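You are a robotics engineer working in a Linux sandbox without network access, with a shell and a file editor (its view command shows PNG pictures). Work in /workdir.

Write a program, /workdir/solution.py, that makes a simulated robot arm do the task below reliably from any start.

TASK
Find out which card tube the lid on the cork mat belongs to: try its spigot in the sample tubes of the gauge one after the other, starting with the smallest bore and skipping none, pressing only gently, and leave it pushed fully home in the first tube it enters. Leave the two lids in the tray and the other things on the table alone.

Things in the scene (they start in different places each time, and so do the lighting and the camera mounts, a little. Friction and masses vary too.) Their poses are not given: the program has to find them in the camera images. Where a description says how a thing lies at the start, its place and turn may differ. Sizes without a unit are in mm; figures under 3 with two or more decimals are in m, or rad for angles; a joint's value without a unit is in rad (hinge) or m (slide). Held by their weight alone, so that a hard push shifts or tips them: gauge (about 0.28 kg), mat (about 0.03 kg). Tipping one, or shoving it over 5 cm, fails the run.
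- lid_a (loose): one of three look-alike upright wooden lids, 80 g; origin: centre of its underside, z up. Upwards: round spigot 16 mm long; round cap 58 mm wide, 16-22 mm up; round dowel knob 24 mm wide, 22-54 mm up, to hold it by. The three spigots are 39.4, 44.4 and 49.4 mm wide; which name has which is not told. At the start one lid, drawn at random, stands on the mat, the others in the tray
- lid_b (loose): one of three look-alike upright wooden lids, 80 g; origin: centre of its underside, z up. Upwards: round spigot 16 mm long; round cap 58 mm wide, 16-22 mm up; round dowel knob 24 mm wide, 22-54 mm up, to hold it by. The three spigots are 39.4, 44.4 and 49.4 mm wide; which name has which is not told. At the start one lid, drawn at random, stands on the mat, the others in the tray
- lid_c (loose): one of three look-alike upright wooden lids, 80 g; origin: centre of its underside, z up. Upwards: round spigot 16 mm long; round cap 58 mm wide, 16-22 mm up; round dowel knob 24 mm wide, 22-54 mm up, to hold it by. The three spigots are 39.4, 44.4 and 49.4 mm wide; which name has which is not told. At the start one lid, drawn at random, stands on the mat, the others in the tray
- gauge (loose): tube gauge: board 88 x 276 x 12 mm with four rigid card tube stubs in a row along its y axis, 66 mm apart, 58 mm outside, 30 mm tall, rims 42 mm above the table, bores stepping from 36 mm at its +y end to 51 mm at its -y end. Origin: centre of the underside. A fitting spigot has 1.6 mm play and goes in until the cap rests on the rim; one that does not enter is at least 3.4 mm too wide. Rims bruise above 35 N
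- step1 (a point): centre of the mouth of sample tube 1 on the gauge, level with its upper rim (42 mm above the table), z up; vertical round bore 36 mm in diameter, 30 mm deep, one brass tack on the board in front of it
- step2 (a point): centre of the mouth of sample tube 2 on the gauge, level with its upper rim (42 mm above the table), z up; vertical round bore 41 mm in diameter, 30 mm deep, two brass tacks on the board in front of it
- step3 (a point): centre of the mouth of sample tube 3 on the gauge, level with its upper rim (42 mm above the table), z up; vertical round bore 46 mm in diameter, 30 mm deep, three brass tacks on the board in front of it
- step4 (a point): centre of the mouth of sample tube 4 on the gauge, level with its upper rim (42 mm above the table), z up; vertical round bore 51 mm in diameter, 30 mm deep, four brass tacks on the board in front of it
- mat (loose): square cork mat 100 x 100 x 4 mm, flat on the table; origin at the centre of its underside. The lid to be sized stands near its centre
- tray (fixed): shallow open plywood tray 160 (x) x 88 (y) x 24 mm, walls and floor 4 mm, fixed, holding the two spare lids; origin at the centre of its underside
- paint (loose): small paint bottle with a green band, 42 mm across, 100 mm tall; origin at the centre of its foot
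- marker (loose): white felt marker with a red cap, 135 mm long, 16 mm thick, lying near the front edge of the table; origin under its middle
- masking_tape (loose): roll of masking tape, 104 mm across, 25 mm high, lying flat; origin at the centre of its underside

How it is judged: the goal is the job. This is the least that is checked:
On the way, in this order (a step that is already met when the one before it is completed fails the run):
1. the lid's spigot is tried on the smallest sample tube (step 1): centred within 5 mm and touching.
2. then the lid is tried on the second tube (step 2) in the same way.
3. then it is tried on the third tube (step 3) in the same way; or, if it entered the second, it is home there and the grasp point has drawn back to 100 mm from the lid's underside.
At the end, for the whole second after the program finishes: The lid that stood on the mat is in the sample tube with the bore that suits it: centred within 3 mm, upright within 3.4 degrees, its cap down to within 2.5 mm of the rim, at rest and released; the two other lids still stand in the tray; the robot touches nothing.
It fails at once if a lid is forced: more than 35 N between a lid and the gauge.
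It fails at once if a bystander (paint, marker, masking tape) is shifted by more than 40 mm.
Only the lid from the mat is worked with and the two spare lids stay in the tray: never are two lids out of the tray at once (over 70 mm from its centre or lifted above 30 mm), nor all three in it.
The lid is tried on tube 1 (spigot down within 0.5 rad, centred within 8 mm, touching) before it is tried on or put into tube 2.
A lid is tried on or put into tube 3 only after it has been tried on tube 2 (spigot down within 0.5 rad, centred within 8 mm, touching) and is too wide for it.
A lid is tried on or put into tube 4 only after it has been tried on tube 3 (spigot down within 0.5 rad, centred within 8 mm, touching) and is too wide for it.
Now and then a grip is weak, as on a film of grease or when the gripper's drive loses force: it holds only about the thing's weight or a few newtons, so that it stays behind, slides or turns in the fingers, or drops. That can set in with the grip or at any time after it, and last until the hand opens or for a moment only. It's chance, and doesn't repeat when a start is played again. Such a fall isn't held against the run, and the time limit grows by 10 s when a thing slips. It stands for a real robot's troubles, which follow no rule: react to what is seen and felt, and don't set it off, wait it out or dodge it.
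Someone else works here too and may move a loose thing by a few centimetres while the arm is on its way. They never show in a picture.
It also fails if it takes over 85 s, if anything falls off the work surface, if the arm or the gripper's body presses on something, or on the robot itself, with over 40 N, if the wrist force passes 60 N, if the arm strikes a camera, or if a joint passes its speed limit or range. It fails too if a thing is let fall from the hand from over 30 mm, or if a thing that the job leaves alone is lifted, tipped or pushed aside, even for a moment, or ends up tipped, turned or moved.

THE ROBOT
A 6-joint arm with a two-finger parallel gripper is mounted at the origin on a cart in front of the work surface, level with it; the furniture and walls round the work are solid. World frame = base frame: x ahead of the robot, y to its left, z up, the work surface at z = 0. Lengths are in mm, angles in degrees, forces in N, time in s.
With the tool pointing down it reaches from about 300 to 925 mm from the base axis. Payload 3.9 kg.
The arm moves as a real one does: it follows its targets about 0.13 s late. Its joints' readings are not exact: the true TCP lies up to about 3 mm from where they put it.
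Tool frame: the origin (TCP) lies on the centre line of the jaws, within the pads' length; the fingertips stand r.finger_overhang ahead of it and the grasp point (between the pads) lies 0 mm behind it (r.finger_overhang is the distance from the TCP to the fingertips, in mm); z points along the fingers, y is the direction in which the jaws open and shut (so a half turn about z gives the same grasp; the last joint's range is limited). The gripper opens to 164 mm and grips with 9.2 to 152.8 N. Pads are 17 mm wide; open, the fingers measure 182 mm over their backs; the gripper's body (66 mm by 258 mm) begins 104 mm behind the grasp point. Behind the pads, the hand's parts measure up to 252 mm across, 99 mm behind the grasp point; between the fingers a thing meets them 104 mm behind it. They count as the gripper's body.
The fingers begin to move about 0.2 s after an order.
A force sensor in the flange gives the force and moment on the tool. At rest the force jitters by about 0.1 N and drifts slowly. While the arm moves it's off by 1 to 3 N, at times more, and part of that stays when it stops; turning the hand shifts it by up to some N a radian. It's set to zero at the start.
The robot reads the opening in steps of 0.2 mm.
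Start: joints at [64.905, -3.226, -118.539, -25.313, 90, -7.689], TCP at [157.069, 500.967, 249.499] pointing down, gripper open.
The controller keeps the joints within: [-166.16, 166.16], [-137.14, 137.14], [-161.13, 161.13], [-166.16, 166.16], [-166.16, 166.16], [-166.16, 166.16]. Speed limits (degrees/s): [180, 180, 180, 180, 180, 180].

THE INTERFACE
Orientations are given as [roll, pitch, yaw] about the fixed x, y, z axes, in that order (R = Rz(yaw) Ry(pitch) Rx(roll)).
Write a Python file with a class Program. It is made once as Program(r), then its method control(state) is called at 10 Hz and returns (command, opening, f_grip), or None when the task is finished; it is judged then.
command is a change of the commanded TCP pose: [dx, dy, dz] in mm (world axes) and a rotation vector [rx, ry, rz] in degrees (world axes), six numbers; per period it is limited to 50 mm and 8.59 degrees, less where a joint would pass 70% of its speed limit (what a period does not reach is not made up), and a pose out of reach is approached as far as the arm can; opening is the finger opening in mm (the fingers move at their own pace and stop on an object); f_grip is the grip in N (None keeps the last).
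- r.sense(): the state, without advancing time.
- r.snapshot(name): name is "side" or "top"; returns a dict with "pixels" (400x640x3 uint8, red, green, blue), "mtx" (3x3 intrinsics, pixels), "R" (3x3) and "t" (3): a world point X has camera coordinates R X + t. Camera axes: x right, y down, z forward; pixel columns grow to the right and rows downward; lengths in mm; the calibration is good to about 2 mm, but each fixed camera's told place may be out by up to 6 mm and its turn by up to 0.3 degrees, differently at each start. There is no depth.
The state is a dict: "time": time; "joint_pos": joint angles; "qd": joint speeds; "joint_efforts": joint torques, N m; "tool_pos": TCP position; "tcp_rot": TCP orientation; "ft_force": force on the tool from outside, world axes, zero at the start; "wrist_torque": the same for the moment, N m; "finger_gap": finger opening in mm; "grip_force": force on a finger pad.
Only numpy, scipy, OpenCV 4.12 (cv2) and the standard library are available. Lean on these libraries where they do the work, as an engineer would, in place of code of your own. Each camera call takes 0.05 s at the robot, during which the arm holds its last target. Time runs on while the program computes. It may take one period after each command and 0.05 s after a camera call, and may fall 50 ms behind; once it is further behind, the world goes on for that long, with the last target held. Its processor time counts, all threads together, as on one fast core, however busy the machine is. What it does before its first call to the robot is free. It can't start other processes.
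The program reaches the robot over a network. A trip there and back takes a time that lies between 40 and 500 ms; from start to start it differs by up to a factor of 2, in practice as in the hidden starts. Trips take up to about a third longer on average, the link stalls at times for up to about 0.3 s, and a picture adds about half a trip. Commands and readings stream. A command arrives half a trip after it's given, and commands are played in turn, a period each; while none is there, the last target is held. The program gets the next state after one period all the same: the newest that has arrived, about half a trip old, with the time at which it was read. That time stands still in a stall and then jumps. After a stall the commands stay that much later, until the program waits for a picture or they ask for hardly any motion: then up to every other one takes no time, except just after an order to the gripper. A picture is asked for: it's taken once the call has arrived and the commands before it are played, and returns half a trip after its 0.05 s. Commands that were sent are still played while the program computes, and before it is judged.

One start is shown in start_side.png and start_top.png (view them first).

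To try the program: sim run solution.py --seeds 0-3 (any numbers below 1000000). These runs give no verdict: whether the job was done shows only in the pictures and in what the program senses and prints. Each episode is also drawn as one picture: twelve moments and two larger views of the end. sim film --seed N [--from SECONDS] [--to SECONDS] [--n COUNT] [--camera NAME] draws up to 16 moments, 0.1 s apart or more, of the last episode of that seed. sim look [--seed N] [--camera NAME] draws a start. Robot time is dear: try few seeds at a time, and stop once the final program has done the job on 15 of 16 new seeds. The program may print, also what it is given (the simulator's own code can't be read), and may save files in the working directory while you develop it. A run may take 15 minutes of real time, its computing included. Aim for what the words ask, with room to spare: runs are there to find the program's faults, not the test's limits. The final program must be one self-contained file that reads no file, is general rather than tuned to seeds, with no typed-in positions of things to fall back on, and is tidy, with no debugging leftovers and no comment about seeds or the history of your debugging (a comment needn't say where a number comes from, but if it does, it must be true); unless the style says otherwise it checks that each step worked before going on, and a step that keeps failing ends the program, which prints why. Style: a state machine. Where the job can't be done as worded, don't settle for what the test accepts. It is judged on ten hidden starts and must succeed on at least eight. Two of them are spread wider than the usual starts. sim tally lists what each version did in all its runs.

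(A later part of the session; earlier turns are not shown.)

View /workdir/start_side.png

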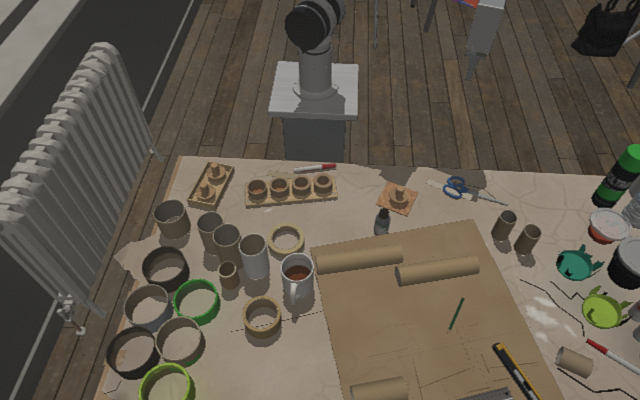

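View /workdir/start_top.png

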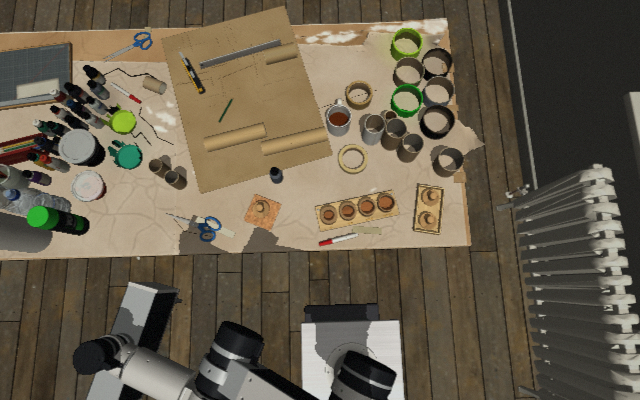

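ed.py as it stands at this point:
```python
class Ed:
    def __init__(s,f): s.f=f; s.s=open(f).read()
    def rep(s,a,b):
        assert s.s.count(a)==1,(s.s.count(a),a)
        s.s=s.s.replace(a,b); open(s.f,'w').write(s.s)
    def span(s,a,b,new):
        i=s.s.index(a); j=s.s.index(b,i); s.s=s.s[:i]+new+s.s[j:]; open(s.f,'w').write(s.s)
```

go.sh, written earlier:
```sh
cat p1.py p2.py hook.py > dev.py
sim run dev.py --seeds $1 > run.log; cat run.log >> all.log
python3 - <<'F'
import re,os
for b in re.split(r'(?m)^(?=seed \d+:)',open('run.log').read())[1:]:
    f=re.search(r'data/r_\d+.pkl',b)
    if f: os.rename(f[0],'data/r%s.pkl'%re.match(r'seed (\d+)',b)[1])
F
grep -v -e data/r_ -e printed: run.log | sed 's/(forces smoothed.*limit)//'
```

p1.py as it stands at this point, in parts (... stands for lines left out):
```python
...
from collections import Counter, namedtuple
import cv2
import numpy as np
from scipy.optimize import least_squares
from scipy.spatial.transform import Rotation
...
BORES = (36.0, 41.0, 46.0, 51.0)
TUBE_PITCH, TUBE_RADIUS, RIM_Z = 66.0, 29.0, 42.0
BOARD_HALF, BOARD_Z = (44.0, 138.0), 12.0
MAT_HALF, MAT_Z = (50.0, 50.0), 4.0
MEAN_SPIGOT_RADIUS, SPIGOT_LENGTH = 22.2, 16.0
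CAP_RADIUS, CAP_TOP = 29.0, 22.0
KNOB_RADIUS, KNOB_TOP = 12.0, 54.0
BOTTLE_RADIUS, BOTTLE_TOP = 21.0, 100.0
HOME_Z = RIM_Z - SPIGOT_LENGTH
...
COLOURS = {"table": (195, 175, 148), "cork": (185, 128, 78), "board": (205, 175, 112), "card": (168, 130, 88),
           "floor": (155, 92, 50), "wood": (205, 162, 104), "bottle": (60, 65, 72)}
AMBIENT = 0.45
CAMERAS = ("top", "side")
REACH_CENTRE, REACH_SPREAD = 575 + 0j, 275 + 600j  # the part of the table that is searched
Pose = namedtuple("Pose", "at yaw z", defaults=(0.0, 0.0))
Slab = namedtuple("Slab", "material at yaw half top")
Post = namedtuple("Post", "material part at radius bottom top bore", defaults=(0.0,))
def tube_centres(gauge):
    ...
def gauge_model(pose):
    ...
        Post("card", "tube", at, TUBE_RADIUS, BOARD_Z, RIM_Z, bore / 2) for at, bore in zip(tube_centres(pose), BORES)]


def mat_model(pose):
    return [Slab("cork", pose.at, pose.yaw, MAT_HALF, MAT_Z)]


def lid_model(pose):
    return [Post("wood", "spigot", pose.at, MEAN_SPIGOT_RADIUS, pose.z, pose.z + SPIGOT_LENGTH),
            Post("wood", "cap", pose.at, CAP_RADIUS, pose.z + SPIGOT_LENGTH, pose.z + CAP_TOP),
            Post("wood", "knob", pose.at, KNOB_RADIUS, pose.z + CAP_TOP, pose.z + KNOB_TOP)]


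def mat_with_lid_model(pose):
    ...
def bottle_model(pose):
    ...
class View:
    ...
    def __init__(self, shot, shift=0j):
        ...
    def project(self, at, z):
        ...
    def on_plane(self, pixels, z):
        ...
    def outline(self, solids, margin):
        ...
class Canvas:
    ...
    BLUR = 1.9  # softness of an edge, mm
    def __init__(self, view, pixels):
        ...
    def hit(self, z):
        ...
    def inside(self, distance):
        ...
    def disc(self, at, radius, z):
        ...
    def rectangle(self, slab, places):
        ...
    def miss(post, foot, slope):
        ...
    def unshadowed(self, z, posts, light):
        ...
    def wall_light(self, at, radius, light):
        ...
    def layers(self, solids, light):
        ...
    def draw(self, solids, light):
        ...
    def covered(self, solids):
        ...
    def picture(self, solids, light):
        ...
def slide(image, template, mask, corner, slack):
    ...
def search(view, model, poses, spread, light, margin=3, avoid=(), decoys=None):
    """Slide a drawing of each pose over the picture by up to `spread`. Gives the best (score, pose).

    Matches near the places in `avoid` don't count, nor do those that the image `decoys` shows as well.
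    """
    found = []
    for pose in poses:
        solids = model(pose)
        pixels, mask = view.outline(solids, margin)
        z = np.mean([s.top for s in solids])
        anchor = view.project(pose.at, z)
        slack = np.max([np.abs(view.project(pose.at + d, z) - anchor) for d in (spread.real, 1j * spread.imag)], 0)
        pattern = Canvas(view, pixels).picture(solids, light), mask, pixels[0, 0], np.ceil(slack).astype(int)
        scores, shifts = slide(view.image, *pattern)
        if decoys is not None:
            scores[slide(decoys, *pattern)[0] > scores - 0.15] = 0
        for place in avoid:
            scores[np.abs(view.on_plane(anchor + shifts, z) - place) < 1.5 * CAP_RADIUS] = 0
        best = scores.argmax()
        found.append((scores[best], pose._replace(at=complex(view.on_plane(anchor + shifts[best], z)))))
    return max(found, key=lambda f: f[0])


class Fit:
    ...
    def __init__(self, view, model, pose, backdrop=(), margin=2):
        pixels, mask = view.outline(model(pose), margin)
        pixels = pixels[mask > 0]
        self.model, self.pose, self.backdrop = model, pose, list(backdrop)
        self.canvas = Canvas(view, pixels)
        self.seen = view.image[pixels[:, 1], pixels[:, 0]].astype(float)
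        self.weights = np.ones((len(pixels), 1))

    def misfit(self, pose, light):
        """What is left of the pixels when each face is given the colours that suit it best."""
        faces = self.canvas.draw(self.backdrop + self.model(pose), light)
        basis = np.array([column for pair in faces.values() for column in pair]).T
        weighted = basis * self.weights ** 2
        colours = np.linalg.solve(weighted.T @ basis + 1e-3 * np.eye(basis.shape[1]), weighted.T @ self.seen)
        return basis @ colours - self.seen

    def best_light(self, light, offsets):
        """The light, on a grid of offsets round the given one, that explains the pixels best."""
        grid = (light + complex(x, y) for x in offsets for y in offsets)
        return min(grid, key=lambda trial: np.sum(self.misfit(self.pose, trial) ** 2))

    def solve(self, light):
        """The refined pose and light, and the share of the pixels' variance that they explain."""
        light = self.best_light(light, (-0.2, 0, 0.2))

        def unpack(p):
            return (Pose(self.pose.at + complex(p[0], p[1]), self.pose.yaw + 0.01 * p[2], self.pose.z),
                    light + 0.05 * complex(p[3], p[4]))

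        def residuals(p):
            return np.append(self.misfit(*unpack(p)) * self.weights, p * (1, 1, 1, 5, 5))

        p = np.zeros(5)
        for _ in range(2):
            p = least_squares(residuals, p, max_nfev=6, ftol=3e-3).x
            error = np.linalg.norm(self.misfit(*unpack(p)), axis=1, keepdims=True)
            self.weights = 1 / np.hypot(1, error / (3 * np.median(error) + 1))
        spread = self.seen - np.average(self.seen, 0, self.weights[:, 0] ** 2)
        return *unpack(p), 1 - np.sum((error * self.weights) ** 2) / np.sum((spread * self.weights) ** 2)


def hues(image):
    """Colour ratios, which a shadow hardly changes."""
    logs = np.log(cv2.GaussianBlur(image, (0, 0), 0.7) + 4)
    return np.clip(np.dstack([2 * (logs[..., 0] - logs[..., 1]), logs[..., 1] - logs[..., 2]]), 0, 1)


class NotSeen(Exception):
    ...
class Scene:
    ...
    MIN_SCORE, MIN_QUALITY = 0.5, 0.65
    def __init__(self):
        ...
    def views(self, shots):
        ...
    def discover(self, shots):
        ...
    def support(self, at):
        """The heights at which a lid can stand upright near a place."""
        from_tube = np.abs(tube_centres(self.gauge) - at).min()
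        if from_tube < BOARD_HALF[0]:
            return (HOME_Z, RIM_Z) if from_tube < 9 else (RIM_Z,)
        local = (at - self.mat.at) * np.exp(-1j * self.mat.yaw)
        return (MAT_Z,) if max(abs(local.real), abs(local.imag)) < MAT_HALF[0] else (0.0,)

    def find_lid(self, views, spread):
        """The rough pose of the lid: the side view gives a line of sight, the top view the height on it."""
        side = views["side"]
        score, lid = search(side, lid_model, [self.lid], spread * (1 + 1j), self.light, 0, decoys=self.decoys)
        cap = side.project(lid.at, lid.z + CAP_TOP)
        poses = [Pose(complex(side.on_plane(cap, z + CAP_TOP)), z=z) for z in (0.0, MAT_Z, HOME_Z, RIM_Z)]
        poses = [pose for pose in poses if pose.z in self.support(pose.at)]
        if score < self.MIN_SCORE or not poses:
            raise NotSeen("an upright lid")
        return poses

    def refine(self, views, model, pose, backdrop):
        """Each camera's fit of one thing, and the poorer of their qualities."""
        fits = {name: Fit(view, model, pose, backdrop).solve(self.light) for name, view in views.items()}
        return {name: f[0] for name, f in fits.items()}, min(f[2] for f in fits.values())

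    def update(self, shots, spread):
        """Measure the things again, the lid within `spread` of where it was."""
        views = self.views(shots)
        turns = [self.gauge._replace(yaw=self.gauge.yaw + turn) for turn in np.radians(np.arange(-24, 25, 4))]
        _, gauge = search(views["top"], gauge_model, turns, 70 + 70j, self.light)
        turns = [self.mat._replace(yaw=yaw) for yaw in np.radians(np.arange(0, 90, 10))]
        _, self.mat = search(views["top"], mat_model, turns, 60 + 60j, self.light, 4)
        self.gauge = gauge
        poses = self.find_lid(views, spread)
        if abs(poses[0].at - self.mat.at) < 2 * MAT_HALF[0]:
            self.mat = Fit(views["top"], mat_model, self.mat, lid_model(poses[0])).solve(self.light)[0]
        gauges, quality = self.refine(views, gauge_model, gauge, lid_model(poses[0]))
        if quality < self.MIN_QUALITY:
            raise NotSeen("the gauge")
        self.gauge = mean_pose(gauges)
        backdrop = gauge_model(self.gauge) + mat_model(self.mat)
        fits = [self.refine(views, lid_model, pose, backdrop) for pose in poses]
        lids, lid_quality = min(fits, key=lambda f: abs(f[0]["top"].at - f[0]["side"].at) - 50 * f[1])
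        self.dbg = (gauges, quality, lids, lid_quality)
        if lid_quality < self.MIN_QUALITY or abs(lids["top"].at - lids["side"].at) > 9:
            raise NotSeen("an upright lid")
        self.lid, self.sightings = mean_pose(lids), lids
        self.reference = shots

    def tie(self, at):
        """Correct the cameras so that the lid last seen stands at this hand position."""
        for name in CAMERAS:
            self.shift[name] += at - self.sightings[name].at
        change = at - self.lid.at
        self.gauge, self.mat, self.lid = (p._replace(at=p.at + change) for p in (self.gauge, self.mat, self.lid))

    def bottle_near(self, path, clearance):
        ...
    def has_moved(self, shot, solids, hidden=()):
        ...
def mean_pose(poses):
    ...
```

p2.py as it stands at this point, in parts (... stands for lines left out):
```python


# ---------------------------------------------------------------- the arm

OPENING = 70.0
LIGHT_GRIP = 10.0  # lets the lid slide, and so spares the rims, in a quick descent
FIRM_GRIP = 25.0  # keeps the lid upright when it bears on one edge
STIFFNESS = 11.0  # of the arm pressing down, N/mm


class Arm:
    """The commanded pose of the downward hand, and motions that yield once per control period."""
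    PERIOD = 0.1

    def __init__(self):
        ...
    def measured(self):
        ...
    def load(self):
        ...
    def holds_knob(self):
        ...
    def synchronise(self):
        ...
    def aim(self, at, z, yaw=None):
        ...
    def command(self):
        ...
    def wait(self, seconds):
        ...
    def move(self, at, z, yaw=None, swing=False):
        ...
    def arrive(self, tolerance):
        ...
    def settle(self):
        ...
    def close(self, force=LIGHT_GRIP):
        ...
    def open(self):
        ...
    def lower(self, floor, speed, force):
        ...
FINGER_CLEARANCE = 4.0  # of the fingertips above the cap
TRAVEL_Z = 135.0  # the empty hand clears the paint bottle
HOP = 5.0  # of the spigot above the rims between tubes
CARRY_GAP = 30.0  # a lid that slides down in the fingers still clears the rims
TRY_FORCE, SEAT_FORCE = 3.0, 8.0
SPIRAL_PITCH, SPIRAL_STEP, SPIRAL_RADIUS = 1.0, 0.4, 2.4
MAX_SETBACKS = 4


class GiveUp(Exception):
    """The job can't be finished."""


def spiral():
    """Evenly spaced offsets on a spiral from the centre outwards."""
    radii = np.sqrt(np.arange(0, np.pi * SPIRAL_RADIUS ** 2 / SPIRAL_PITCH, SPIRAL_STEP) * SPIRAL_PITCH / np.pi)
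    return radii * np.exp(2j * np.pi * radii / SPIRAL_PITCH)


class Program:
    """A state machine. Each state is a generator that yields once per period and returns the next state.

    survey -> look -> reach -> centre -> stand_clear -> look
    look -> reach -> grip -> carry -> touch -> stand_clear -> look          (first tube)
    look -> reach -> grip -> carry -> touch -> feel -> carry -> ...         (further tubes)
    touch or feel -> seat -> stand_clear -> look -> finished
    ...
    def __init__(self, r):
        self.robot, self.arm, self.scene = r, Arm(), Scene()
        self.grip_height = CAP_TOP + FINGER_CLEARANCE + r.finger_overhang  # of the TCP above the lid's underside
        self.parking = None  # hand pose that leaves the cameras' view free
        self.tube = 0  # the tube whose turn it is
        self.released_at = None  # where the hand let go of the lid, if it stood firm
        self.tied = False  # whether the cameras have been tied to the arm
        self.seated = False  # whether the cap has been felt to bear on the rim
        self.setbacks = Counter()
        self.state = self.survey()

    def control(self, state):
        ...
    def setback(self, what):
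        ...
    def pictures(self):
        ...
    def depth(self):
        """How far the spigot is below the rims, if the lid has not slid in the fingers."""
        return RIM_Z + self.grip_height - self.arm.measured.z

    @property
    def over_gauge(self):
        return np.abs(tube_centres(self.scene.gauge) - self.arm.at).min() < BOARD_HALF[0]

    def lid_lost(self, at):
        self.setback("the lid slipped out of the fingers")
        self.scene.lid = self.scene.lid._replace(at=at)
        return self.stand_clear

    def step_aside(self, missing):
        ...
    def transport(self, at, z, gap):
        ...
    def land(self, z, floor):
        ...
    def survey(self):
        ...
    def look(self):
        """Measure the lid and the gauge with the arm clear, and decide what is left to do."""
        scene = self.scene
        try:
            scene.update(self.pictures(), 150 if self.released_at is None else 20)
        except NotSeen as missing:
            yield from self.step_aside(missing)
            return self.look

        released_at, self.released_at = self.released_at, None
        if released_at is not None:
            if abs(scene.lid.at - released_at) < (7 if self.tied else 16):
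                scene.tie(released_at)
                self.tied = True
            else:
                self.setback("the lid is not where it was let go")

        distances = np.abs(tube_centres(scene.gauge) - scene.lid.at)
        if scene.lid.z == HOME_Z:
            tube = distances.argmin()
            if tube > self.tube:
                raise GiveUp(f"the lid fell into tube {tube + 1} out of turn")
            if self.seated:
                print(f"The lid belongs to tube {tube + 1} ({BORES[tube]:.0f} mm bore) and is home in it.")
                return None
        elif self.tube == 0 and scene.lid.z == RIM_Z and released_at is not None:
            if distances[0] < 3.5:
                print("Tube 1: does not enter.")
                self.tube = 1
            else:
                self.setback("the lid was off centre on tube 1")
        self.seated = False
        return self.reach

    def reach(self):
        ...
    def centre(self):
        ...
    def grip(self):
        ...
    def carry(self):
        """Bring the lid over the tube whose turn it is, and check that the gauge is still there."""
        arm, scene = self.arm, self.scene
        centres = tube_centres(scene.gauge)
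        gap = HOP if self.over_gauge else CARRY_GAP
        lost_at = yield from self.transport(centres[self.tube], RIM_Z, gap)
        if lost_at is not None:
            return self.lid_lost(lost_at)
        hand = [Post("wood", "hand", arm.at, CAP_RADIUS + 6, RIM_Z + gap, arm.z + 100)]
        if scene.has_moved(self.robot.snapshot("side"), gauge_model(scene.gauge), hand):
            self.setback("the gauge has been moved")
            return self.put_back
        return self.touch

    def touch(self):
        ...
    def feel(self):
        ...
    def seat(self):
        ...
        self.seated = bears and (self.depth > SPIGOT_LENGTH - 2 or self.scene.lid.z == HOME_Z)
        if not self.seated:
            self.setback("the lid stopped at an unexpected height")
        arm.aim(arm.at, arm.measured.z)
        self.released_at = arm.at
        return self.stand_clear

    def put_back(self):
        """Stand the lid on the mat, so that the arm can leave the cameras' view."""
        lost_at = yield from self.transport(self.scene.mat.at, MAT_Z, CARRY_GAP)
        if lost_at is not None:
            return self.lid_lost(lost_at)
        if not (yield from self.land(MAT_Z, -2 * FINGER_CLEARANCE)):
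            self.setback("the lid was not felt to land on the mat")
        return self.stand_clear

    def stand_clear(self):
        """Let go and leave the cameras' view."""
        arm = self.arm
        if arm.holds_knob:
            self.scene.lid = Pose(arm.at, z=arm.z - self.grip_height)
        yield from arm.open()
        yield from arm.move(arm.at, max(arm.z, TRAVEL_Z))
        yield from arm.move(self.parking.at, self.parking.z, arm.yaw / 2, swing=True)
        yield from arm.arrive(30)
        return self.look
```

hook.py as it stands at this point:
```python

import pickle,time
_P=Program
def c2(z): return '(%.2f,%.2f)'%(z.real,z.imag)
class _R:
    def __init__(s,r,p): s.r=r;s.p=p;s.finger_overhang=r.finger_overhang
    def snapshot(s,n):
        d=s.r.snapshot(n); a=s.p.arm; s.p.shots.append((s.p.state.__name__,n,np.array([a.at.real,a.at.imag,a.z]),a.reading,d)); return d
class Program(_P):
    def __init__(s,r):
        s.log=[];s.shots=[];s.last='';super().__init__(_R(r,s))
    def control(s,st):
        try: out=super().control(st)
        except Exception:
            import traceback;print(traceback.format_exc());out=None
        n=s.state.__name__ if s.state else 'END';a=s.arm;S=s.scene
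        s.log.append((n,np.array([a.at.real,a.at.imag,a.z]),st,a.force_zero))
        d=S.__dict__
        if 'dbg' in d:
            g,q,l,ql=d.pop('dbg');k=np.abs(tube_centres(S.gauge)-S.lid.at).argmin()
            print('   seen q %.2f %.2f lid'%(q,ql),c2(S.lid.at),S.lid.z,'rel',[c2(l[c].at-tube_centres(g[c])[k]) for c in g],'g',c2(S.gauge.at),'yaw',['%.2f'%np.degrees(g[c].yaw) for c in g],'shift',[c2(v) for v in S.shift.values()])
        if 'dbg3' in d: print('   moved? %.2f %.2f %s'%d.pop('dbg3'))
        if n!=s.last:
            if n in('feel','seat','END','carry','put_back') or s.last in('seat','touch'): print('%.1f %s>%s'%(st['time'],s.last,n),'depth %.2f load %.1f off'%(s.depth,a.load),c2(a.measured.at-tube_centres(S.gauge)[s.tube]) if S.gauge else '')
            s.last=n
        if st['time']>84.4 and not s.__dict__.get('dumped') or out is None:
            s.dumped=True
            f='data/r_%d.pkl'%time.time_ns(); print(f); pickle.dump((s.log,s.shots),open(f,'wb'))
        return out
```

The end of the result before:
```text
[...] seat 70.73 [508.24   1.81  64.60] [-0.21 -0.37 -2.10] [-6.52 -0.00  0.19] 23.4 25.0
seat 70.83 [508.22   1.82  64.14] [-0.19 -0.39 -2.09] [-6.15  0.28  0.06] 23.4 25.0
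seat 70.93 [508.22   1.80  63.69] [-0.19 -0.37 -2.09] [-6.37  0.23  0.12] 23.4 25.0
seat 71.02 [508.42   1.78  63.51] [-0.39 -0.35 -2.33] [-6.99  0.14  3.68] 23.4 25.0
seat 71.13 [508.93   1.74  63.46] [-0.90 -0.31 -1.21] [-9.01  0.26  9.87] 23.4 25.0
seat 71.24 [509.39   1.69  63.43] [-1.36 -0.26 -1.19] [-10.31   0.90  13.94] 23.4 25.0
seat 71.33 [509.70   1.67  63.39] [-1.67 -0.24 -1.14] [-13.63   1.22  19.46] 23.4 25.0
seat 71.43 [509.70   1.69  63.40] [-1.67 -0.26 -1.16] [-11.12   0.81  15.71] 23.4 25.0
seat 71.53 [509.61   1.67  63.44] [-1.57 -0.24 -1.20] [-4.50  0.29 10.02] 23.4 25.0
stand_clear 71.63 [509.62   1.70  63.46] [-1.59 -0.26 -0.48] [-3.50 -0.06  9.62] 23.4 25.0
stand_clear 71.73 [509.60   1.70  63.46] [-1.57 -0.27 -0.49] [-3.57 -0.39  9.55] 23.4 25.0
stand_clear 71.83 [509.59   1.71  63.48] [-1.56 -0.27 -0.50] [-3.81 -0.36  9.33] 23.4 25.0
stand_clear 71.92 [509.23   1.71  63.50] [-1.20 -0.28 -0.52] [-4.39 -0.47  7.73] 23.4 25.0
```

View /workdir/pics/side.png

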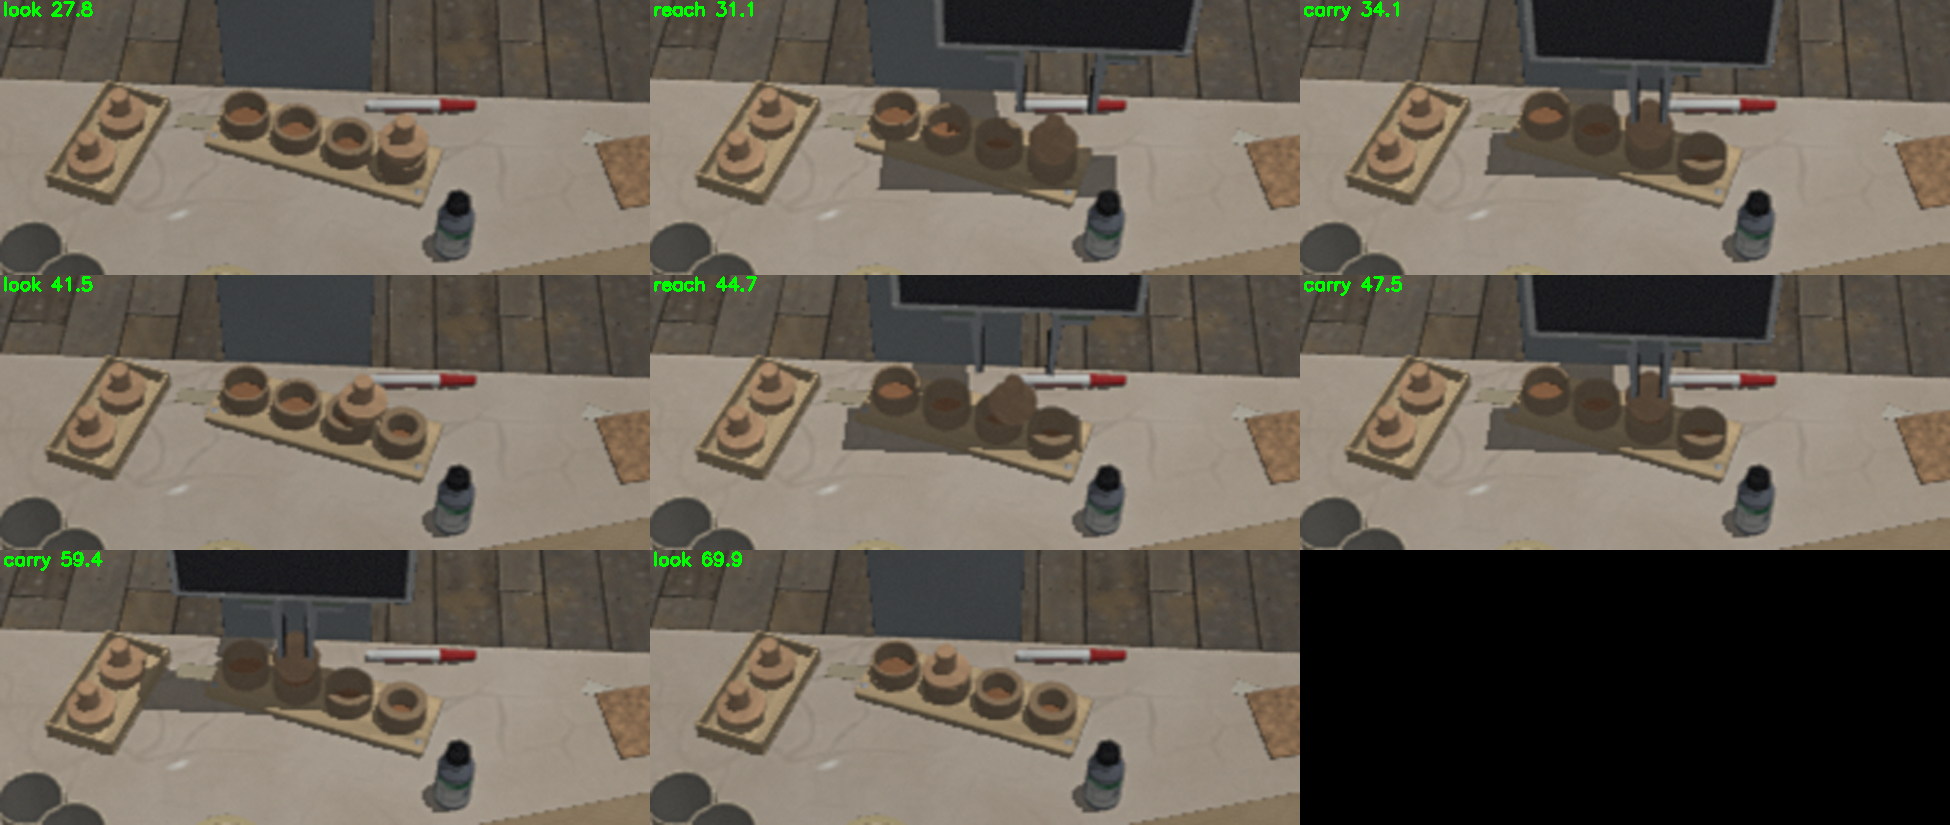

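```bash
cd /workdir; cat > cop.py <<'E'
import pickle,numpy as np,sys
np.set_printoptions(precision=2,suppress=True,linewidth=200,floatmode='fixed')
# lever from lateral force variation while seated / sliding
for f,a,b in(('r1',37.0,38.9),('r1',41.2,42.3),('r1',43.2,46.1),('r1',50,57.9),('r0',50.2,58.3),('r1',71.1,71.9)):
    log,_=pickle.load(open(f'data/{f}.pkl','rb'))
    S=[l[2] for l in log if a<l[2]['time']<b];F=np.array([s['ft_force'] for s in S]);T=np.array([s['wrist_torque'] for s in S])*1e3
    print(f,np.linalg.lstsq(np.c_[F,np.ones(len(F))],T[:,:2],rcond=None)[0][:3].T.ravel())
L=float(sys.argv[1])
for f in 'r0','r1':
    log,_=pickle.load(open(f'data/{f}.pkl','rb'))
    for i in range(1,len(log)):
        if log[i-1][0]=='touch' and log[i][0]!='touch':
            W=np.array([np.r_[l[2]['ft_force'],l[2]['wrist_torque']*1e3] for l in log[i-16:i+1]]);W=W[7:]-W[:6].mean(0)
            print(f,log[i][2]['time']);print('  Fz',W[:,2]);print('  Fx',W[:,0]);print('  x',(-W[:,4]-L*W[:,0])/W[:,2]);print('  y',(W[:,3]-L*W[:,1])/W[:,2])
E
python3 cop.py 200
```

```text
r1 [  42.68  215.48   31.41 -291.37   12.85  -23.84]
r1 [  20.62  244.95    6.98 -254.61    4.13   16.70]
r1 [  -3.56  256.94   -8.30 -247.22   38.05    3.77]
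r1 [  23.27  221.90   10.51 -253.56    0.38    7.31]
r0 [  13.93  254.43    8.14 -248.80   -5.58    8.84]
r1 [ -20.59   89.37    3.63 -262.30  -17.10    2.66]
r0 24.8333
  Fz [-0.27 -0.62 -0.61 -0.61  7.38  8.39  9.60 11.22  9.83  7.38]
  Fx [ 0.32  0.32  0.14  0.14 -1.46 -1.96 -2.51 -2.47 -1.28  1.85]
  x [240.51  93.94  34.71  34.71 -30.94 -26.31 -20.53 -26.03  -3.96  17.18]
  y [-112.97  -23.95  -82.49  -82.49    8.61    7.40    6.10   -1.78    0.99   -2.74]
r0 37.4583
  Fz [-0.37 -0.34 -0.01  0.31  0.24 -0.36  0.22 -0.06 -0.03  0.32]
  Fx [-0.17 -0.20 -0.00 -0.14  0.56  0.45  0.08  0.22  0.39  0.44]
  x [ -84.52  -61.52  709.35   42.65 -449.24  235.66  -50.33  838.03 2706.53 -239.28]
  y [ 146.45   94.69 4547.97 -133.65 -452.39  190.53 -233.36 -504.21 -496.10  163.35]
r0 50.525
  Fz [-0.30 -0.32 -0.27  0.48  4.47  8.34  9.32  9.23  7.75  7.22]
  Fx [-0.01 -0.04  0.13 -0.19 -1.00 -1.95 -2.23 -2.05 -0.02  0.61]
  x [-44.90 -21.32 128.52 -26.92 -16.86 -19.68 -19.00 -21.58   6.00   5.14]
  y [-166.59 -107.86 -303.13  189.27   33.78   17.32   11.42   17.56   22.85   19.07]
r0 62.6417
  Fz [-0.41 -0.66 -0.19 -0.23 -0.39  0.04  0.07  0.09  0.11  0.19]
  Fx [-0.44 -0.19 -0.05  0.03  0.03 -0.34 -0.34 -0.90 -0.81 -0.59]
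  x [-186.76  -42.53  -42.68   32.01   16.58 1655.75  746.45 1635.45 1405.74  488.32]
  y [  103.21   204.27   539.06   530.64   423.41 -2305.44 -1566.91  -452.28  -572.45  -167.82]
r1 25.425
  Fz [-0.18 -0.43  0.08  0.10  4.59  8.45 10.17  9.89  7.33  7.06]
  Fx [-0.31 -0.23 -0.01 -0.27 -1.51 -2.18 -2.58 -2.58  1.28  1.56]
  x [-405.90 -129.34   50.22   73.96  -10.47  -22.41  -20.87  -15.36   -4.11   11.63]
  y [ 207.40  119.09 -406.15 -275.09   -6.54    0.41   -3.65   -2.40    3.94   -2.06]
r1 37.3583
  Fz [ 0.29 -0.57 -0.21  0.02  3.11  8.35  9.40  9.51  7.75  7.61]
  Fx [ 0.00  0.08  0.08  0.31 -0.72 -1.94 -2.39 -2.15 -0.02  0.68]
  x [  -40.04    34.68    48.72 -3951.46   -34.06   -25.45   -22.36   -23.36     0.53     3.04]
  y [ 157.64   19.19 -531.17 5195.35   44.10    5.32   11.04    9.19   12.66   18.76]
r1 50.25
  Fz [-0.10 -0.03  0.32  0.41  6.43  9.66 11.30 10.14  7.85  7.34]
  Fx [ 0.19  0.21  0.27 -0.09 -1.74 -2.18 -2.98 -2.04  1.24  2.10]
  x [ 375.72 1452.20 -150.83   -8.78  -17.81  -26.41  -18.18  -12.54   14.84   15.06]
  y [ -210.52 -1974.88   110.48    86.05    20.63     8.25     8.20    10.66    15.81    14.79]
r1 62.1333
  Fz [0.19 0.37 0.15 1.28 2.98 5.03 7.00 6.87 7.41 7.72]
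  Fx [ 0.32 -0.08  0.07 -0.36 -0.18 -0.24  0.01 -0.23  0.45  0.51]
  x [-310.27   71.46  -71.54   21.41  -31.56  -25.25  -28.26  -25.02  -22.07  -15.73]
  y [-59.77  61.09 418.63  59.83  27.00  13.50   6.74   8.37  15.32   5.45]
```

```bash
cd /workdir; python3 - <<'E'
from ed import Ed
e=Ed('p1.py')
e.rep('''def lid_model(pose):
    return [Post("wood", "spigot", pose.at, MEAN_SPIGOT_RADIUS,''','''def lid_model(pose):
    return [Post("wood", "spigot", pose.at, MEAN_SPIGOT_RADIUS,''')
e.span('    def misfit','    def best_light','''    def misfit(self, pose, light, swell=0.0):
        """What is left of the pixels when each face is given the colours that suit it best.

        `swell` widens the spigot, whose size is not known. Without a pose, only the backdrop is drawn.
        """
        solids = [s._replace(radius=s.radius + swell) if isinstance(s, Post) and s.part == "spigot" else s
                  for s in (self.model(pose) if pose else [])]
        faces = self.canvas.draw(self.backdrop + solids, light)
        basis = np.array([column for pair in faces.values() for column in pair]).T
        weighted = basis * self.weights ** 2
        colours = np.linalg.solve(weighted.T @ basis + 1e-3 * np.eye(basis.shape[1]), weighted.T @ self.seen)
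        return basis @ colours - self.seen

''')
e.span('    def solve','\n\ndef hues','''    def solve(self, light):
        """The refined pose and light, and a quality: the share of the backdrop's misfit that the thing explains."""
        light = self.best_light(light, (-0.2, 0, 0.2))

        def unpack(p):
            return (Pose(self.pose.at + complex(p[0], p[1]), self.pose.yaw + 0.01 * p[2], self.pose.z),
                    light + 0.05 * complex(p[3], p[4]), 3 * np.tanh(p[5] / 3))

        def residuals(p):
            return np.append(self.misfit(*unpack(p)) * self.weights, p * (1, 1, 1, 5, 5, 5))

        p = np.zeros(6)
        for _ in range(2):
            p = least_squares(residuals, p, max_nfev=6, ftol=3e-3).x
            error = np.linalg.norm(self.misfit(*unpack(p)), axis=1, keepdims=True)
            self.weights = 1 / np.hypot(1, error / (3 * np.median(error) + 1))
        pose, light, _ = unpack(p)
        without = self.misfit(None, light)
        self.swell = _
        return pose, light, 1 - np.sum((error * self.weights) ** 2) / np.sum((without * self.weights) ** 2)
''')
e.rep('''        score, lid = search(side, lid_model, [self.lid], spread * (1 + 1j), self.light, 0, decoys=self.decoys)
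''','''        decoys = self.decoys.copy()
        pixels, mask = side.outline(gauge_model(self.gauge), 3)
        u, v = pixels[mask > 0].T
        decoys[v, u] = Canvas(side, pixels[mask > 0]).picture(gauge_model(self.gauge), self.light)
        score, lid = search(side, lid_model, [self.lid], 150 + 150j, self.light, 0, decoys=decoys)
        self.dbg4 = score
''')
e.rep("def find_lid(self, views, spread)","def find_lid(self, views)");e.rep("self.find_lid(views, spread)","self.find_lid(views)")
e.rep('''def update(self, shots, spread):
        """Measure the things again, the lid within `spread` of where it was."""''','''def update(self, shots):
        """Measure the things again, searching round where they were."""''')
e.rep("scores - 0.15","scores - 0.1")

e=Ed('p2.py')
e.rep("STIFFNESS = 11.0  # of the arm pressing down, N/mm\n","""TOUCH_FORCE = 3.0
PRELOAD = 0.7  # a target this far below the point of contact presses with about 9 N
""")
e.span('    def lower','\n\n# ------','''    def lower(self, floor, speed=4.0, force=TOUCH_FORCE):
        """Go down until the load passes `force`, then press gently. Tells whether that came before `floor`.

        The target never leads the measured height by much, so late readings can't build up a large force.
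        """
        lead = 0.5 + 0.3 * speed
        for _ in self.wait(3 + 2 * (self.z - floor) / speed):
            z = self.measured.z
            if self.load > force:
                self.aim(self.at, z - PRELOAD)
                yield from self.wait(0.4)
                if self.load > TOUCH_FORCE:
                    return True
            elif z < floor + 0.4 or not self.holds_knob:
                break
            else:
                self.aim(self.at, max(self.z - speed * self.PERIOD, z - lead, floor))
                yield
        return False

    def unload(self):
        """Stop pressing, so that the opening fingers drag nothing with them."""
        self.aim(self.at, self.measured.z + 0.4)
        for _ in self.wait(1.5):
            if self.load < TOUCH_FORCE:
                break
            yield
            self.aim(self.at, self.z + 0.05)
''')
e.span('HOP = ','MAX_SET','''HOP = 4.0  # of the spigot above the rims between tubes
CARRY_GAP = 30.0  # a lid that slides down in the fingers still clears the rims
SLID_DEPTH = 1.5  # a change of the height of contact that the arm's own errors don't explain
ENTERED_DEPTH = 9.5  # more than the lid can slide up in the fingers
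''')
e.span('def spiral','\n\nclass Program','''def spiral(first=0.8, last=3.0, pitch=1.0, step=0.7):
    """Evenly spaced offsets on a spiral from one radius to another, and straight back to the centre."""
    radii = np.sqrt(np.arange(first ** 2, last ** 2, step * pitch / np.pi))
    offsets = radii * np.exp(2j * np.pi * radii / pitch)
    return np.append(offsets, np.linspace(offsets[-1], 0, 5)[1:])
''')
e.rep('''    look -> reach -> grip -> carry -> touch -> stand_clear -> look          (first tube)
    look -> reach -> grip -> carry -> touch -> feel -> carry -> ...         (further tubes)
    touch or feel -> seat -> stand_clear -> look -> finished''','''    look -> reach -> grip -> carry -> touch -> let_go -> stand_clear -> look     (first tube)
    look -> reach -> grip -> carry -> touch -> feel -> carry -> ...              (further tubes)
    feel -> touch -> seat -> let_go -> stand_clear -> look -> finished           (the lid enters)''')
e.rep("        self.seated = False  # whether","        self.refused = False  # whether the lid was let go on a tube that it did not enter\n        self.seated = False  # whether")
e.span('    def land','    # States','''    def near(self, z):
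        """Bring a lid that was carried high to just above height z, unless it touches sooner."""
        arm = self.arm
        yield from arm.settle()
        level = z + HOP + self.grip_height
        if arm.z > level + 1 and not (yield from arm.lower(level, 20, 2 * TOUCH_FORCE)):
            yield
            if arm.load < TOUCH_FORCE:
                yield from arm.settle()

''')
e.rep("scene.update(self.pictures(), 150 if self.released_at is None else 20)","scene.update(self.pictures())")
e.rep("            if self.seated:\n","            if self.seated or scene.height_error < 2:\n")
e.span("        elif self.tube == 0 and","        return self.reach",'''        elif self.refused:
            if scene.lid.z == RIM_Z and distances[self.tube] < 3.8:
                self.pass_over()
            else:
                self.setback("the lid was tried off centre")
        self.seated = self.refused = False
''')
e.rep('''    def lid_lost''','''    def pass_over(self):
        if self.tube == len(BORES) - 1:
            self.setback("the lid does not enter the widest tube")
        else:
            print(f"Tube {self.tube + 1}: does not enter.")
            self.tube += 1

    def lid_lost''')
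e.span('''        return self.touch
''','    def put_back','''        yield from self.near(RIM_Z)
        return self.touch

    def touch(self):
        """Lower the lid until its spigot bears on the rim or, having entered, its cap does."""
        touched = yield from self.arm.lower(HOME_Z + self.grip_height - 2 * FINGER_CLEARANCE)
        if not self.arm.holds_knob:
            return self.lid_lost(self.arm.at)
        if not touched:
            self.setback("no rim was felt under the lid")
            return self.put_back
        if self.depth > ENTERED_DEPTH:
            return self.seat
        if self.tube == 0:  # narrower than every spigot, so there is nothing to feel for
            self.refused = True
            return self.let_go
        return self.feel

    def feel(self):
        """Slide the spigot in a spiral on the rim. If it fits, it sinks as it passes over the bore."""
        arm, first_depth = self.arm, self.depth
        for place in arm.at + spiral():
            for _ in arm.wait(1.5):
                arm.aim(place, arm.measured.z - PRELOAD)
                yield
                if self.depth > first_depth + SLID_DEPTH:
                    return self.touch
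                if arm.load > TOUCH_FORCE / 2:
                    break
        yield from arm.wait(0.2)
        if arm.load < TOUCH_FORCE / 2:
            return self.touch
        if abs(self.depth) > SLID_DEPTH or self.tube == len(BORES) - 1:
            self.refused = True  # in doubt: the next look has to confirm it
            return self.let_go
        self.pass_over()
        return self.carry

    def seat(self):
        """Press until the lid goes no further."""
        arm = self.arm
        for _ in range(8):
            before = self.depth
            arm.aim(arm.at, arm.measured.z - PRELOAD)
            yield from arm.wait(0.4)
            if arm.load > TOUCH_FORCE and self.depth < before + 0.2:
                self.seated = True
                break
            if not (yield from arm.lower(HOME_Z + self.grip_height - 2 * FINGER_CLEARANCE)):
                break
        if not self.seated:
            self.setback("the cap was not felt to bear on the rim")
        return self.let_go

    def let_go(self):
        """Leave the lid standing where it is."""
        yield from self.arm.unload()
        self.released_at = self.arm.at
        return self.stand_clear

''')
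e.rep('''        if not (yield from self.land(MAT_Z, -2 * FINGER_CLEARANCE)):
            self.setback("the lid was not felt to land on the mat")
        return self.stand_clear''','''        yield from self.near(MAT_Z)
        if not (yield from self.arm.lower(self.grip_height - 2 * FINGER_CLEARANCE)):
            self.setback("the lid was not felt to land on the mat")
        return self.let_go''')
e.rep('"""Let go and leave','"""Open the fingers and leave')
e=Ed('p1.py')
e.rep('''    def tie(self''','''    @property
    def height_error(self):
        """Roughly how far the lid is from the height taken for it, going by the cameras' disagreement."""
        return abs(self.sightings["top"].at - self.sightings["side"].at)

    def tie(self''')
e=Ed('hook.py')
e.rep("print('   seen q %.2f %.2f lid'%(q,ql)","print('   seen q %.2f %.2f %.2f lid'%(q,ql,S.dbg4)")
e.rep("s.last in('seat','touch')","s.last in('feel','touch')")
e.rep("if 'dbg3' in d: print('   moved? %.2f %.2f %s'%d.pop('dbg3'))","""if 'dbg3' in d:
            m=d.pop('dbg3')
            if m[0]<.8 or m[0]<m[1]: print('   moved? %.2f %.2f %s'%m)
        w=a.opening==0 and a.holds_knob and 0<st['grip_force']<.8*a.grip_force
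        s.wk=s.__dict__.get('wk',0)+1 if w else 0
        if s.wk==3: print('   WEAK %.1f %s %.1f'%(st['time'],n,st['grip_force']))""")
E
bash go.sh 1-4
```

```text
seed 1: ran (65.42 s, 4.28 s of it while the program computed)
  peaks : {'wrist_N': 17.16, 'joint_speed': 0.5}
       seen q 0.96 0.88 0.83 lid (467.24,354.26) 4.0 rel ['(14.28,158.39)', '(13.06,157.95)'] g (479.81,100.64) yaw ['15.40', '15.34'] shift ['(2.29,-4.43)', '(-2.29,4.43)']
       seen q 0.96 0.88 0.83 lid (467.24,354.26) 4.0 rel ['(11.79,161.37)', '(10.14,161.38)'] g (482.51,97.43) yaw ['15.40', '15.34'] shift ['(4.03,-6.79)', '(1.38,0.38)']
    18.1 grip>carry depth 37.46 load 0.8 off (11.22,161.79)
    24.4 touch>let_go depth 0.24 load 12.3 off (1.13,0.28)
    Tube 1: does not enter.
       seen q 0.95 0.75 0.75 lid (456.28,192.89) 42.0 rel ['(0.73,-0.38)', '(0.20,-0.67)'] g (482.08,97.96) yaw ['15.42', '15.35'] shift ['(4.17,-6.53)', '(0.06,0.85)']
    32.8 grip>carry depth -0.06 load 0.9 off (-17.00,63.16)
    36.2 touch>feel depth 0.02 load 11.8 off (1.07,0.05)
    Tube 2: does not enter.
    40.6 feel>carry depth -0.02 load 9.0 off (-14.03,61.84)
    44.0 touch>feel depth 0.03 load 9.8 off (0.91,-0.06)
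    Tube 3: does not enter.
    48.4 feel>carry depth 0.03 load 9.3 off (-15.42,61.89)
    51.8 touch>feel depth 0.61 load 8.2 off (0.77,-0.15)
    54.0 feel>touch depth 2.11 load -0.2 off (1.02,0.92)
    58.2 touch>seat depth 16.09 load 17.0 off (1.71,2.07)
    The lid belongs to tube 4 (51 mm bore) and is home in it.
       seen q 0.94 0.84 0.83 lid (508.93,4.64) 26.0 rel ['(0.60,-0.17)', '(-1.87,0.31)'] g (483.85,100.17) yaw ['15.11', '14.99'] shift ['(5.94,-6.56)', '(4.38,0.02)']
    62.7 stand_clear>END depth -167.44 load 0.1 off (-340.06,491.34)
seed 2: ran (93.68 s, 5.42 s of it while the program computed)
  peaks : {'wrist_N': 15.22, 'joint_speed': 0.47}; upsets: ['gauge was moved 19 mm at 20.4 s']
       seen q 0.96 0.95 0.91 lid (485.57,351.29) 4.0 rel ['(-117.52,328.87)', '(-117.78,324.70)'] g (579.51,-71.62) yaw ['-14.11', '-13.62'] shift ['(3.57,3.26)', '(-3.57,-3.26)']
       seen q 0.96 0.95 0.91 lid (485.57,351.29) 4.0 rel ['(-110.18,330.43)', '(-111.03,326.80)'] g (572.45,-73.44) yaw ['-14.11', '-13.62'] shift ['(-4.94,-1.40)', '(-9.16,-2.26)']
    18.8 grip>carry depth 37.51 load 1.4 off (-110.39,329.00)
    Trying again: the gauge has been moved.
       moved? 0.54 0.97 [-3  5]
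    20.9 carry>put_back depth -30.44 load -0.9 off (-0.46,1.05)
       seen q 0.96 0.95 0.92 lid (483.62,340.70) 4.0 rel ['(-129.16,328.84)', '(-130.07,324.90)'] g (589.51,-82.28) yaw ['-14.10', '-13.64'] shift ['(-4.63,-1.39)', '(-8.72,-2.08)']
    35.9 grip>carry depth 38.02 load 0.9 off (-129.57,326.80)
       WEAK 36.1 carry 4.2
    Trying again: the lid slipped out of the fingers.
       seen q 0.96 0.95 0.93 lid (483.01,340.05) 4.0 rel ['(-129.71,328.36)', '(-130.70,324.08)'] g (589.49,-82.28) yaw ['-14.10', '-13.64'] shift ['(-4.63,-1.39)', '(-8.72,-2.08)']
    46.6 grip>carry depth 37.99 load 1.2 off (-130.16,326.22)
    53.1 touch>let_go depth -0.02 load 9.1 off (0.85,-0.12)
    Tube 1: does not enter.
       seen q 0.95 0.87 0.93 lid (613.22,13.84) 42.0 rel ['(-0.26,2.13)', '(-0.20,0.38)'] g (589.74,-83.53) yaw ['-14.16', '-13.56'] shift ['(-4.11,-1.61)', '(-8.66,-4.73)']
    62.9 grip>carry depth 0.03 load 1.2 off (15.58,65.29)
    66.4 touch>feel depth 0.06 load 12.0 off (1.07,-0.33)
    Tube 2: does not enter.
    70.8 feel>carry depth 0.06 load 8.9 off (17.51,62.57)
    74.2 touch>feel depth 0.06 load 9.5 off (0.77,-0.37)
    Tube 3: does not enter.
    78.6 feel>carry depth 0.11 load 7.3 off (17.62,61.99)
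    86.3 touch>seat depth 16.10 load 15.2 off (1.03,-0.57)
    The lid belongs to tube 4 (51 mm bore) and is home in it.
       seen q 0.95 0.83 0.89 lid (566.03,-179.65) 26.0 rel ['(-0.42,0.79)', '(0.30,1.60)'] g (589.85,-84.74) yaw ['-14.08', '-13.70'] shift ['(-2.87,-1.75)', '(-9.49,-6.66)']
    91.3 stand_clear>END depth -166.50 load 1.2 off (-386.56,675.36)
seed 3: ran (64.03 s, 4.93 s of it while the program computed)
  peaks : {'wrist_N': 11.65, 'joint_speed': 0.47}; upsets: ['gauge was moved 25 mm at 19.3 s']
       seen q 0.95 0.88 0.91 lid (490.96,238.21) 4.0 rel ['(-59.20,244.59)', '(-57.52,244.48)'] g (554.08,-105.21) yaw ['2.93', '2.58'] shift ['(-0.19,2.89)', '(0.19,-2.89)']
       seen q 0.95 0.87 0.91 lid (490.96,238.21) 4.0 rel ['(-58.76,242.35)', '(-56.38,241.30)'] g (553.28,-102.50) yaw ['2.92', '2.58'] shift ['(1.13,5.20)', '(-2.96,0.32)']
    18.3 grip>carry depth 37.57 load 0.5 off (-57.36,242.14)
    Trying again: the gauge has been moved.
       moved? 0.55 0.97 [ 8 -3]
    20.0 carry>put_back depth -30.30 load -1.1 off (-0.94,2.81)
       seen q 0.95 0.88 0.94 lid (487.91,238.00) 4.0 rel ['(-49.36,220.78)', '(-47.88,219.89)'] g (541.23,-81.22) yaw ['2.92', '2.53'] shift ['(1.45,5.07)', '(-2.20,0.04)']
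    34.3 grip>carry depth 37.99 load 0.6 off (-48.60,220.26)
    40.8 touch>let_go depth 0.03 load 10.1 off (0.93,-0.10)
    Tube 1: does not enter.
       seen q 0.93 0.82 0.92 lid (536.53,17.67) 42.0 rel ['(-0.45,0.80)', '(-1.92,0.47)'] g (542.40,-81.85) yaw ['2.89', '2.54'] shift ['(1.07,4.76)', '(0.51,-0.84)']
    50.0 grip>carry depth 0.00 load 1.4 off (-4.28,66.51)
    57.1 touch>seat depth 15.96 load 7.6 off (0.63,-0.33)
    The lid belongs to tube 2 (41 mm bore) and is home in it.
       seen q 0.94 0.73 0.93 lid (540.84,-48.89) 26.0 rel ['(0.31,-0.09)', '(-0.85,-0.20)'] g (542.68,-81.70) yaw ['2.91', '2.54'] shift ['(1.31,5.08)', '(0.95,-0.81)']
    61.5 stand_clear>END depth -167.92 load 1.7 off (-372.40,545.56)
seed 4: ran (71.88 s, 5.2 s of it while the program computed)
  peaks : {'wrist_N': 12.76, 'joint_speed': 0.52}
       seen q 0.97 0.94 0.94 lid (465.24,323.79) 4.0 rel ['(-99.01,205.61)', '(-101.46,204.95)'] g (540.77,22.64) yaw ['-14.71', '-14.19'] shift ['(2.22,-2.69)', '(-2.22,2.69)']
       seen q 0.97 0.94 0.93 lid (465.24,323.79) 4.0 rel ['(-103.06,202.98)', '(-105.31,202.40)'] g (544.72,25.23) yaw ['-14.71', '-14.19'] shift ['(5.61,0.28)', '(2.28,4.90)']
    17.7 grip>carry depth 37.47 load 0.9 off (-103.97,203.07)
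    24.0 touch>let_go depth 0.07 load 9.1 off (0.86,-0.03)
    Tube 1: does not enter.
       seen q 0.96 0.87 0.95 lid (569.42,121.10) 42.0 rel ['(-0.78,0.97)', '(-0.77,0.50)'] g (545.52,24.48) yaw ['-14.69', '-14.17'] shift ['(7.49,-0.45)', '(1.98,4.14)']
    32.7 grip>carry depth -0.00 load 0.7 off (15.69,64.65)
       WEAK 33.8 carry 8.6
    36.8 touch>feel depth 2.74 load 9.2 off (1.00,-0.09)
    41.1 feel>let_go depth 2.75 load 11.3 off (2.84,-1.64)
    Tube 2: does not enter.
       seen q 0.96 0.90 0.95 lid (553.75,56.44) 42.0 rel ['(-1.37,0.56)', '(-1.48,0.15)'] g (546.94,24.13) yaw ['-14.72', '-14.18'] shift ['(9.02,-0.84)', '(3.18,3.94)']
    50.1 grip>carry depth 0.02 load 1.6 off (15.05,64.16)
    53.4 touch>feel depth 0.05 load 9.5 off (0.83,-0.30)
    Tube 3: does not enter.
    57.8 feel>carry depth 0.11 load 8.3 off (18.75,61.85)
    65.1 touch>seat depth 16.11 load 9.0 off (0.82,-0.37)
    The lid belongs to tube 4 (51 mm bore) and is home in it.
       seen q 0.96 0.85 0.94 lid (522.22,-71.73) 26.0 rel ['(-0.29,0.87)', '(-0.70,0.40)'] g (547.41,23.50) yaw ['-14.69', '-14.20'] shift ['(10.06,-1.54)', '(3.32,3.46)']
    69.4 stand_clear>END depth -167.25 load 0.1 off (-350.62,567.73)
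seed 1 drawn, picture: /workdir/pics/film_30_1.png
seed 2 drawn, picture: /workdir/pics/film_30_2.png
seed 3 drawn, picture: /workdir/pics/film_30_3.png
seed 4 drawn, picture: /workdir/pics/film_30_4.png
4 run
```

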